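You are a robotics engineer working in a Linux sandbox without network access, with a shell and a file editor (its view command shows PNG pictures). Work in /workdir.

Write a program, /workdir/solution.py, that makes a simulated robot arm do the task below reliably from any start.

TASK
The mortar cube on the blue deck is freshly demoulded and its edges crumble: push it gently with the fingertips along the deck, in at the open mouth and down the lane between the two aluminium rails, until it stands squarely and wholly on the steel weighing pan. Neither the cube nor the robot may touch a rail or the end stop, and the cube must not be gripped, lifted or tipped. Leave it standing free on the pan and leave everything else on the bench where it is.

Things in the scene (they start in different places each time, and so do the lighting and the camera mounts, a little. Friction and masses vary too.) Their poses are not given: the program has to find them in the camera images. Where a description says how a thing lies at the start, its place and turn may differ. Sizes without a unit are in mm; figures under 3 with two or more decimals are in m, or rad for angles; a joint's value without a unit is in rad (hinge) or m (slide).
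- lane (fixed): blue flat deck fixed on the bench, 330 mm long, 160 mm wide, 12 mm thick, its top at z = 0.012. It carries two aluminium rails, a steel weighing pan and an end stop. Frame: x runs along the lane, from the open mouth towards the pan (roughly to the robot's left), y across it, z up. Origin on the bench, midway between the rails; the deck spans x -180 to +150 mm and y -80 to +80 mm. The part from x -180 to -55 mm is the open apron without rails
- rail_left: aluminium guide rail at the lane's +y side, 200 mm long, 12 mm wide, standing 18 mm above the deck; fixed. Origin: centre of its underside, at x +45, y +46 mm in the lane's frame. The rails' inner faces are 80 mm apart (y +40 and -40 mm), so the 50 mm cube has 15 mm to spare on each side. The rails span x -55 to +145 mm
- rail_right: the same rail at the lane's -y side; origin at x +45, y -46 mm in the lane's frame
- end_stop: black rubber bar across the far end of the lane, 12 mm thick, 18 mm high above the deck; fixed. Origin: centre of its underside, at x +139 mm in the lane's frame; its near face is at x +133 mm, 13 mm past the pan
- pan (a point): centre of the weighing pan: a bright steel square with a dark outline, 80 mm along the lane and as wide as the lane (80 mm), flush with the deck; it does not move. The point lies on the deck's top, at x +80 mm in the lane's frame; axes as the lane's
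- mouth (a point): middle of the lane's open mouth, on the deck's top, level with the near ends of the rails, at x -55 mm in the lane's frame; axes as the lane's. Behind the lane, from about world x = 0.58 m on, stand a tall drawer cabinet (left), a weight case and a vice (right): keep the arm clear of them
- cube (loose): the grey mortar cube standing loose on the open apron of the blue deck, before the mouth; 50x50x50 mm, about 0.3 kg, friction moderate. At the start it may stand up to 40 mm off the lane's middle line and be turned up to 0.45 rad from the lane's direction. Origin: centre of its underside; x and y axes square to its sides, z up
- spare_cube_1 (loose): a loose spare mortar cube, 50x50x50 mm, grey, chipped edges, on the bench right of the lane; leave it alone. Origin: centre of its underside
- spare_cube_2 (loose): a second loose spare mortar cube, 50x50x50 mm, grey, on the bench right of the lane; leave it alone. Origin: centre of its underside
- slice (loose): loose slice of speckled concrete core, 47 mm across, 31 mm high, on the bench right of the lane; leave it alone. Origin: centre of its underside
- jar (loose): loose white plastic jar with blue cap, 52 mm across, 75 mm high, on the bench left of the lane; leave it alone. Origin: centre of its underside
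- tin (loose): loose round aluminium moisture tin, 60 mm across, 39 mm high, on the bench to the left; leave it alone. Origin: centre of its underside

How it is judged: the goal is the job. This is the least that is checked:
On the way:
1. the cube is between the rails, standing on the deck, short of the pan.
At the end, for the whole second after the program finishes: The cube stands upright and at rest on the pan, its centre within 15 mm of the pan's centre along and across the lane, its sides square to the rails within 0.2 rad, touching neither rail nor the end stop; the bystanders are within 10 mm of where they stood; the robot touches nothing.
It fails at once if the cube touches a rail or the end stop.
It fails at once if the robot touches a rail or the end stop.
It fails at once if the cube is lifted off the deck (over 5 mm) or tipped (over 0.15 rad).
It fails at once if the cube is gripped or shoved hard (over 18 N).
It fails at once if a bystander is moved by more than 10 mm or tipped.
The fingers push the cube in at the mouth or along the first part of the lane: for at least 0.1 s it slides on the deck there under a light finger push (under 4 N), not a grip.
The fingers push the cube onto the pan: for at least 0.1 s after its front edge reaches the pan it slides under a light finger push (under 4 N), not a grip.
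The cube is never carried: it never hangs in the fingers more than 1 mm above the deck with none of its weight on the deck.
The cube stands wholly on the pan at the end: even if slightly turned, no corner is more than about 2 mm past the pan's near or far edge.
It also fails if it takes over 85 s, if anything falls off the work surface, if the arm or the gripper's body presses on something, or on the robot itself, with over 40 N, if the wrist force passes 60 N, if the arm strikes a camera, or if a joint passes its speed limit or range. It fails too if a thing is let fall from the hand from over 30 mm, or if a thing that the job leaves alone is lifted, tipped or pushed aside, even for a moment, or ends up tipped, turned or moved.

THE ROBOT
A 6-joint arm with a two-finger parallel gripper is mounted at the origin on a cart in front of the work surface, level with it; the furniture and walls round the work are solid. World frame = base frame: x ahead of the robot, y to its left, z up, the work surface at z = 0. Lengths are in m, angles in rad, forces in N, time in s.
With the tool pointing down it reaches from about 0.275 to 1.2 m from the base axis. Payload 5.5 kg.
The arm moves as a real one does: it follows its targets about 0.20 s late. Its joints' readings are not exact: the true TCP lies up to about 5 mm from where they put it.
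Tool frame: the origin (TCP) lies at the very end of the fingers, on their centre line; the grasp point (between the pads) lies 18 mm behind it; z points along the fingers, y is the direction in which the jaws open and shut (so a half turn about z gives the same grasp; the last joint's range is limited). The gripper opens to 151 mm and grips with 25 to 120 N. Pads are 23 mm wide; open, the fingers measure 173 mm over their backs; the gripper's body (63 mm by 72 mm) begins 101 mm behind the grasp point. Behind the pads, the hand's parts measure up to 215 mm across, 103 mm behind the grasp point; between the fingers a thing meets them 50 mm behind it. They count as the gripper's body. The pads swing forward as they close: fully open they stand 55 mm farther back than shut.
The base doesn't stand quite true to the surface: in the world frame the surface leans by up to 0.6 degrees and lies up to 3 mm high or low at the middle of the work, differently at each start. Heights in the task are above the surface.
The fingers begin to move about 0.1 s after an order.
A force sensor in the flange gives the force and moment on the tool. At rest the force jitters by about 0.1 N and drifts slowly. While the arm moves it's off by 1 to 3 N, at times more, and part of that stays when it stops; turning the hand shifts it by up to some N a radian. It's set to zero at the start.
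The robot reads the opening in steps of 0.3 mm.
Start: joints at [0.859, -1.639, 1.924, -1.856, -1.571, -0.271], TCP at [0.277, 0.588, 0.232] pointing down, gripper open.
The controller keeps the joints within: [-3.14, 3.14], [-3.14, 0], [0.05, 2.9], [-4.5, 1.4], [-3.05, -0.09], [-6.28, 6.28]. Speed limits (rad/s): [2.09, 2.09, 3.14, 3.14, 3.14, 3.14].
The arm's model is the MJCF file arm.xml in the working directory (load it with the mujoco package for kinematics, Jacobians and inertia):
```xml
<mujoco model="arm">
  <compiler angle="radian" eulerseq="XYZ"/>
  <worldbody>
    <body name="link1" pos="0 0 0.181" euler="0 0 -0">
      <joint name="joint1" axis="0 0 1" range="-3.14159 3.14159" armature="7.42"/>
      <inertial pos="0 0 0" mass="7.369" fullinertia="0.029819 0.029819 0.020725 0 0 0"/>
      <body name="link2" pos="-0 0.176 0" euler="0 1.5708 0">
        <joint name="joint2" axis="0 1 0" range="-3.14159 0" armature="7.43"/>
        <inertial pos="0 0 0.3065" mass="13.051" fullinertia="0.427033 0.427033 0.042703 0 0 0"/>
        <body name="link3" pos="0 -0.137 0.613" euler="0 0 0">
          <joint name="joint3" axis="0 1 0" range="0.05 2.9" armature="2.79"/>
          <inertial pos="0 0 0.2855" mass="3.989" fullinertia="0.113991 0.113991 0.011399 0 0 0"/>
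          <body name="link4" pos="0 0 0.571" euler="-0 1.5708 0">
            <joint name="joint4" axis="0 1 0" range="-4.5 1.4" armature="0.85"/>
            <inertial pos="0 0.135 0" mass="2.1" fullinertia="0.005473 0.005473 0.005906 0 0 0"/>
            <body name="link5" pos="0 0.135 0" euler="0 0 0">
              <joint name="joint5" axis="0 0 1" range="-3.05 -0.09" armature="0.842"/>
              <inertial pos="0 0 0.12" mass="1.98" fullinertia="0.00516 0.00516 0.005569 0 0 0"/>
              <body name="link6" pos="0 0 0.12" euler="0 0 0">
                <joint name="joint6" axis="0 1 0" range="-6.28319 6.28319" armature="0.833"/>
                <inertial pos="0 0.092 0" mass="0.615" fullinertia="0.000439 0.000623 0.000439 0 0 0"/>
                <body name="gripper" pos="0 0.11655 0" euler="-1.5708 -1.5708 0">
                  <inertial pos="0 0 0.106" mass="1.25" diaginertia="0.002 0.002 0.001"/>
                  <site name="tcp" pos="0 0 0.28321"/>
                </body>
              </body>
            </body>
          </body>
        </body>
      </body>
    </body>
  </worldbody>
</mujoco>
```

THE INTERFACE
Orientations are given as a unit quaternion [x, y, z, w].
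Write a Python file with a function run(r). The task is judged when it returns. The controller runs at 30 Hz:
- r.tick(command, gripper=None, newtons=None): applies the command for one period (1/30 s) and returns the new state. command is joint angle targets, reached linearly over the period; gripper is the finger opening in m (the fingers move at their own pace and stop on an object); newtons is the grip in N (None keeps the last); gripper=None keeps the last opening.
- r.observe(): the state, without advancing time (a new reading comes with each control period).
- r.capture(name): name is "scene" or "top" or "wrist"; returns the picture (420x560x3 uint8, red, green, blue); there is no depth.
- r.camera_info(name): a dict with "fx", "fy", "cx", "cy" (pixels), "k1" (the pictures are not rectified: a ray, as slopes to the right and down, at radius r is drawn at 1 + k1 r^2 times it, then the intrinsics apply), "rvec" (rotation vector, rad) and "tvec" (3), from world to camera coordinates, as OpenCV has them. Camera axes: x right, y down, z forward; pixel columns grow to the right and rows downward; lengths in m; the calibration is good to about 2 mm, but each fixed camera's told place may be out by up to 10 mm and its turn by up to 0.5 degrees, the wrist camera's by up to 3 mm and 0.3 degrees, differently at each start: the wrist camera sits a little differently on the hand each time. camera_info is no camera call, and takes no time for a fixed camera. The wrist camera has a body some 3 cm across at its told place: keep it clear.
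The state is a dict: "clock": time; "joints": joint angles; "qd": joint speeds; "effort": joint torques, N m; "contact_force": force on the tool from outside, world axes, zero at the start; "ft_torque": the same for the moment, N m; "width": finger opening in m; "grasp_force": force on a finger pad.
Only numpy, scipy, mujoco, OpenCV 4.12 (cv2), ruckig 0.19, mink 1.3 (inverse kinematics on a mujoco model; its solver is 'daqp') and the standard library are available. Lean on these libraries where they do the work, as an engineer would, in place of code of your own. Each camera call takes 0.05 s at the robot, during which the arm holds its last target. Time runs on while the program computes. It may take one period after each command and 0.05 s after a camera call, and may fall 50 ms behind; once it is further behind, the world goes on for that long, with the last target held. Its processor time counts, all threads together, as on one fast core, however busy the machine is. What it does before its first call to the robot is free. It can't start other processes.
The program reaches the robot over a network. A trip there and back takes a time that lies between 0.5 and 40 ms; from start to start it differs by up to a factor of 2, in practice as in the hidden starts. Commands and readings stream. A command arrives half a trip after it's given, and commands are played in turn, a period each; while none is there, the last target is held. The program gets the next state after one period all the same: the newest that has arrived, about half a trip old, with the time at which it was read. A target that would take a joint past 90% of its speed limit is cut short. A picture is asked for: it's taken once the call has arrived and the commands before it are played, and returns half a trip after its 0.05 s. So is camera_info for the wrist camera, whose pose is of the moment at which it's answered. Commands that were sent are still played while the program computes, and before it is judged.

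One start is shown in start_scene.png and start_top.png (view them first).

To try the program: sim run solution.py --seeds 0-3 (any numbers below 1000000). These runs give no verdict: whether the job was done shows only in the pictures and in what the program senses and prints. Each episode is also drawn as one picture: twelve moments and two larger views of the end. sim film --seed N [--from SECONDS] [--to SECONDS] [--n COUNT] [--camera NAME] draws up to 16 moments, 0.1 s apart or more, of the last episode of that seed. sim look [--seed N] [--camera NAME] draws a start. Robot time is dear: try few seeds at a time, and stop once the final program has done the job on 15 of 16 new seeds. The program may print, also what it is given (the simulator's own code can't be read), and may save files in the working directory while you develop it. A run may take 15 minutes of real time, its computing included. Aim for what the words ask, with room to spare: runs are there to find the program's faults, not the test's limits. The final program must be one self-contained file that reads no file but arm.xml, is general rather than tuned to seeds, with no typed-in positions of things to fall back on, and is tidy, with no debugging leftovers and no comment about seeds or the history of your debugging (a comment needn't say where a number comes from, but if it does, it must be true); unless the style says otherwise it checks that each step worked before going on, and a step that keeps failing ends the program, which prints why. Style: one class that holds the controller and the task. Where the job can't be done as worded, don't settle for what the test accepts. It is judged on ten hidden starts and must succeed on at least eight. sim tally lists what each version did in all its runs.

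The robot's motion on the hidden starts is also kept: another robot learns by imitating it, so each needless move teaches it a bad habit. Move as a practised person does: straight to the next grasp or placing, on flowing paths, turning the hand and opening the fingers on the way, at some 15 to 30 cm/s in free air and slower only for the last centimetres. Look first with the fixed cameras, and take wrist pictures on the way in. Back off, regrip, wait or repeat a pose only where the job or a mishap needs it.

View /workdir/start_scene.png

View /workdir/start_top.png

```bash
cd /workdir; ls -la; sim --help; sim run --help; sim look --help; sim film --help; nproc; python -V
```

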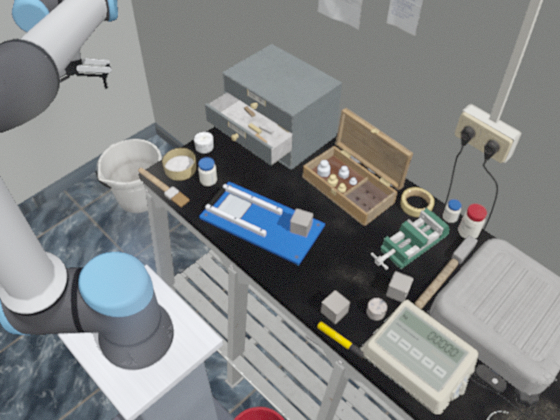

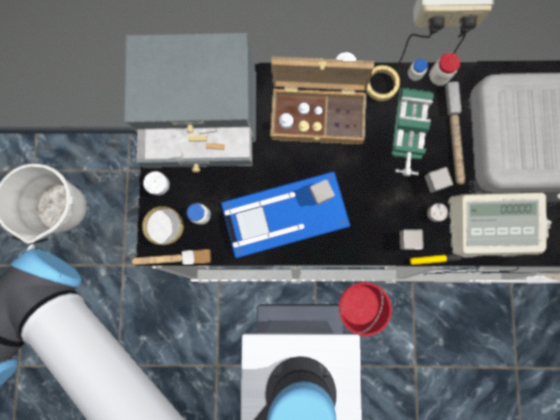

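```text
total 740
drwxr-xr-x  3 agent agent   4096 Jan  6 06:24 .
drwxr-xr-x 23 root  root    4096 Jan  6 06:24 ..
-rw-r--r--  1 agent agent   1917 Jan  1  1970 arm.xml
drwxr-xr-x  2 agent agent   4096 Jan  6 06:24 pics
-rw-r--r--  1 agent agent 393517 Jan  1  1970 start_scene.png
-rw-r--r--  1 agent agent 340453 Jan  1  1970 start_top.png
usage: sim [-h] {run,look,film,tally} ...

positional arguments:
  {run,look,film,tally}

options:
  -h, --help            show this help message and exit
usage: sim run [-h] [--seeds SEEDS] [--film] program

positional arguments:
  program

options:
  -h, --help     show this help message and exit
  --seeds SEEDS
  --film
usage: sim look [-h] [--seed SEED] [--camera CAMERA]

options:
  -h, --help       show this help message and exit
  --seed SEED
  --camera CAMERA
usage: sim film [-h] [--seed SEED] [--from START] [--to STOP] [--n N]
                [--camera CAMERA]

options:
  -h, --help       show this help message and exit
  --seed SEED
  --from START
  --to STOP
  --n N
  --camera CAMERA
4
Python 3.13.15
```

```bash
cd /workdir; mkdir -p dev data; cat > dev/grab.py <<'E'
import numpy as np, pickle, time
def run(r):
    s=r.observe()
    d={'state':s}
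    for n in ('scene','top','wrist'):
        d[n]=(r.capture(n), r.camera_info(n))
        print(n,d[n][1])
    print(s)
    pickle.dump(d,open('data/grab_%d.pkl'%int(time.time()*1000),'wb'))
E
sim run dev/grab.py --seeds 0-3; ls data pics; sim look --seed 0 --camera wrist
```

```text
seed 0: ran (1.53 s)
  peaks (forces smoothed over 0.04 s; joint_speed as a share of its limit): {'wrist_N': 0.03, 'joint_speed': 0.0}
  printed:
    scene {'fx': 549.7788087520443, 'fy': 549.7788087520443, 'cx': 270.2475711432087, 'cy': 213.87003967219215, 'k1': -0.1509864379522508, 'rvec': array([ 2.27853257, -0.97948114,  0.31198332]), 'tvec': array([-0.33021534,  0.30275809,  1.35658318])}
    top {'fx': 486.58684510897, 'fy': 486.58684510897, 'cx': 290.1971973525892, 'cy': 197.3271689948727, 'k1': 0.03283871949512681, 'rvec': array([ 2.16321133, -2.16408383,  0.113301  ]), 'tvec': array([0.03134263, 0.51253675, 1.30557661])}
    wrist {'fx': 368.81882384625794, 'fy': 368.81882384625794, 'cx': 281.3329721187924, 'cy': 207.75153404840145, 'k1': -0.06493697594541087, 'rvec': array([-2.75174738,  0.61724442,  0.10252228]), 'tvec': array([-0.01849753,  0.55071344,  0.66768127])}
    {'clock': 0.0, 'joints': array([ 0.85898194, -1.63870988,  1.92423453, -1.85629311, -1.57079926,
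           -0.271047  ]), 'qd': array([ 2.77722751e-04, -3.28824009e-04, -5.02407339e-04, -7.47583837e-04,
            2.05703682e-04, -2.92689572e-05]), 'effort': array([ 6.61954767e-03, -4.06759246e+01, -4.70563079e+01, -4.54130875e+00,
           -1.17843029e-02,  1.36561548e-02]), 'contact_force': array([0., 0., 0.]), 'ft_torque': array([-7.73472962e-05, -1.08830117e-03,  6.58324695e-04]), 'grasp_force': 0.0, 'width': 0.15069600000000002}
seed 1: ran (1.54 s)
  peaks (forces smoothed over 0.04 s; joint_speed as a share of its limit): {'wrist_N': 0.04, 'joint_speed': 0.0}
  printed:
    scene {'fx': 549.7788087520443, 'fy': 549.7788087520443, 'cx': 270.2475711432087, 'cy': 213.87003967219215, 'k1': -0.1509864379522508, 'rvec': array([ 2.29237132, -0.95530044,  0.32991831]), 'tvec': array([-0.34671961,  0.32823494,  1.3342195 ])}
    top {'fx': 486.58684510897, 'fy': 486.58684510897, 'cx': 290.1971973525892, 'cy': 197.3271689948727, 'k1': 0.03283871949512681, 'rvec': array([ 2.16349446, -2.20492685,  0.08752268]), 'tvec': array([0.02792904, 0.47457046, 1.31179257])}
    wrist {'fx': 368.81882384625794, 'fy': 368.81882384625794, 'cx': 281.3329721187924, 'cy': 207.75153404840145, 'k1': -0.06493697594541087, 'rvec': array([-2.75174719,  0.61724447,  0.10252225]), 'tvec': array([-0.01849648,  0.5507137 ,  0.66768042])}
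    {'clock': 0.0, 'joints': array([ 0.85900387, -1.6386898 ,  1.92420403, -1.85631477, -1.57079295,
           -0.27098895]), 'qd': array([-4.57754149e-05,  1.59340797e-04, -7.12582776e-04, -3.59277862e-04,
            7.13930326e-04,  6.43065170e-04]), 'effort': array([-4.10346202e-01, -3.98993742e+01, -4.71970606e+01, -4.56792846e+00,
            1.96400157e-02,  3.18310368e-02]), 'contact_force': array([0., 0., 0.]), 'ft_torque': array([0.01261403, 0.00840887, 0.0047531 ]), 'grasp_force': 0.0, 'width': 0.15069600000000002}
seed 2: ran (1.58 s)
  peaks (forces smoothed over 0.04 s; joint_speed as a share of its limit): {'wrist_N': 0.03, 'joint_speed': 0.0}
  printed:
    scene {'fx': 549.7788087520443, 'fy': 549.7788087520443, 'cx': 270.2475711432087, 'cy': 213.87003967219215, 'k1': -0.1509864379522508, 'rvec': array([ 2.29215548, -0.9442707 ,  0.33491285]), 'tvec': array([-0.34131201,  0.29409638,  1.3554561 ])}
    top {'fx': 486.58684510897, 'fy': 486.58684510897, 'cx': 290.1971973525892, 'cy': 197.3271689948727, 'k1': 0.03283871949512681, 'rvec': array([ 2.12607978, -2.19234726,  0.10452235]), 'tvec': array([0.03493699, 0.49697101, 1.32908895])}
    wrist {'fx': 368.81882384625794, 'fy': 368.81882384625794, 'cx': 281.3329721187924, 'cy': 207.75153404840145, 'k1': -0.06493697594541087, 'rvec': array([-2.75174723,  0.61724427,  0.10252233]), 'tvec': array([-0.01849613,  0.55071447,  0.66767973])}
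    {'clock': 0.0, 'joints': array([ 0.85903326, -1.63868903,  1.92421802, -1.85629527, -1.57081687,
           -0.27097154]), 'qd': array([-0.00020622, -0.00032865,  0.00036756,  0.00017445,  0.0003225 ,
           -0.00047724]), 'effort': array([ 1.08222050e-01, -4.09420488e+01, -4.70200699e+01, -4.53453027e+00,
           -6.74491696e-03, -2.46160372e-02]), 'contact_force': array([0., 0., 0.]), 'ft_torque': array([-0.00019364,  0.00183254,  0.00138191]), 'grasp_force': 0.0, 'width': 0.15069600000000002}
seed 3: ran (1.57 s)
  peaks (forces smoothed over 0.04 s; joint_speed as a share of its limit): {'wrist_N': 0.06, 'joint_speed': 0.0}
  printed:
    scene {'fx': 549.7788087520443, 'fy': 549.7788087520443, 'cx': 270.2475711432087, 'cy': 213.87003967219215, 'k1': -0.1509864379522508, 'rvec': array([ 2.31224797, -0.89191582,  0.35620274]), 'tvec': array([-0.3434088 ,  0.29492838,  1.34570009])}
    top {'fx': 486.58684510897, 'fy': 486.58684510897, 'cx': 290.1971973525892, 'cy': 197.3271689948727, 'k1': 0.03283871949512681, 'rvec': array([ 2.15363773, -2.1807647 ,  0.1063785 ]), 'tvec': array([0.02110863, 0.49059943, 1.32367423])}
    wrist {'fx': 368.81882384625794, 'fy': 368.81882384625794, 'cx': 281.3329721187924, 'cy': 207.75153404840145, 'k1': -0.06493697594541087, 'rvec': array([-2.75174719,  0.61724458,  0.10252227]), 'tvec': array([-0.01849716,  0.55071403,  0.66768066])}
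    {'clock': 0.0, 'joints': array([ 0.85901199, -1.63869296,  1.9241961 , -1.85629776, -1.57076333,
           -0.27100078]), 'qd': array([-3.54074714e-04,  3.86949434e-04, -1.22710033e-04,  5.84336685e-04,
           -4.71795166e-04, -8.59523974e-05]), 'effort': array([ 5.10592796e-01, -4.11788101e+01, -4.69912859e+01, -4.48848057e+00,
            3.70248099e-02, -4.91696200e-03]), 'contact_force': array([0., 0., 0.]), 'ft_torque': array([-0.00993033,  0.00155536,  0.00757014]), 'grasp_force': 0.0, 'width': 0.15069600000000002}
4 run
data:
grab_1799216687615.pkl
grab_1799216687678.pkl
grab_1799216687770.pkl
grab_1799216687917.pkl

pics:
picture: /workdir/pics/look_1.png
```

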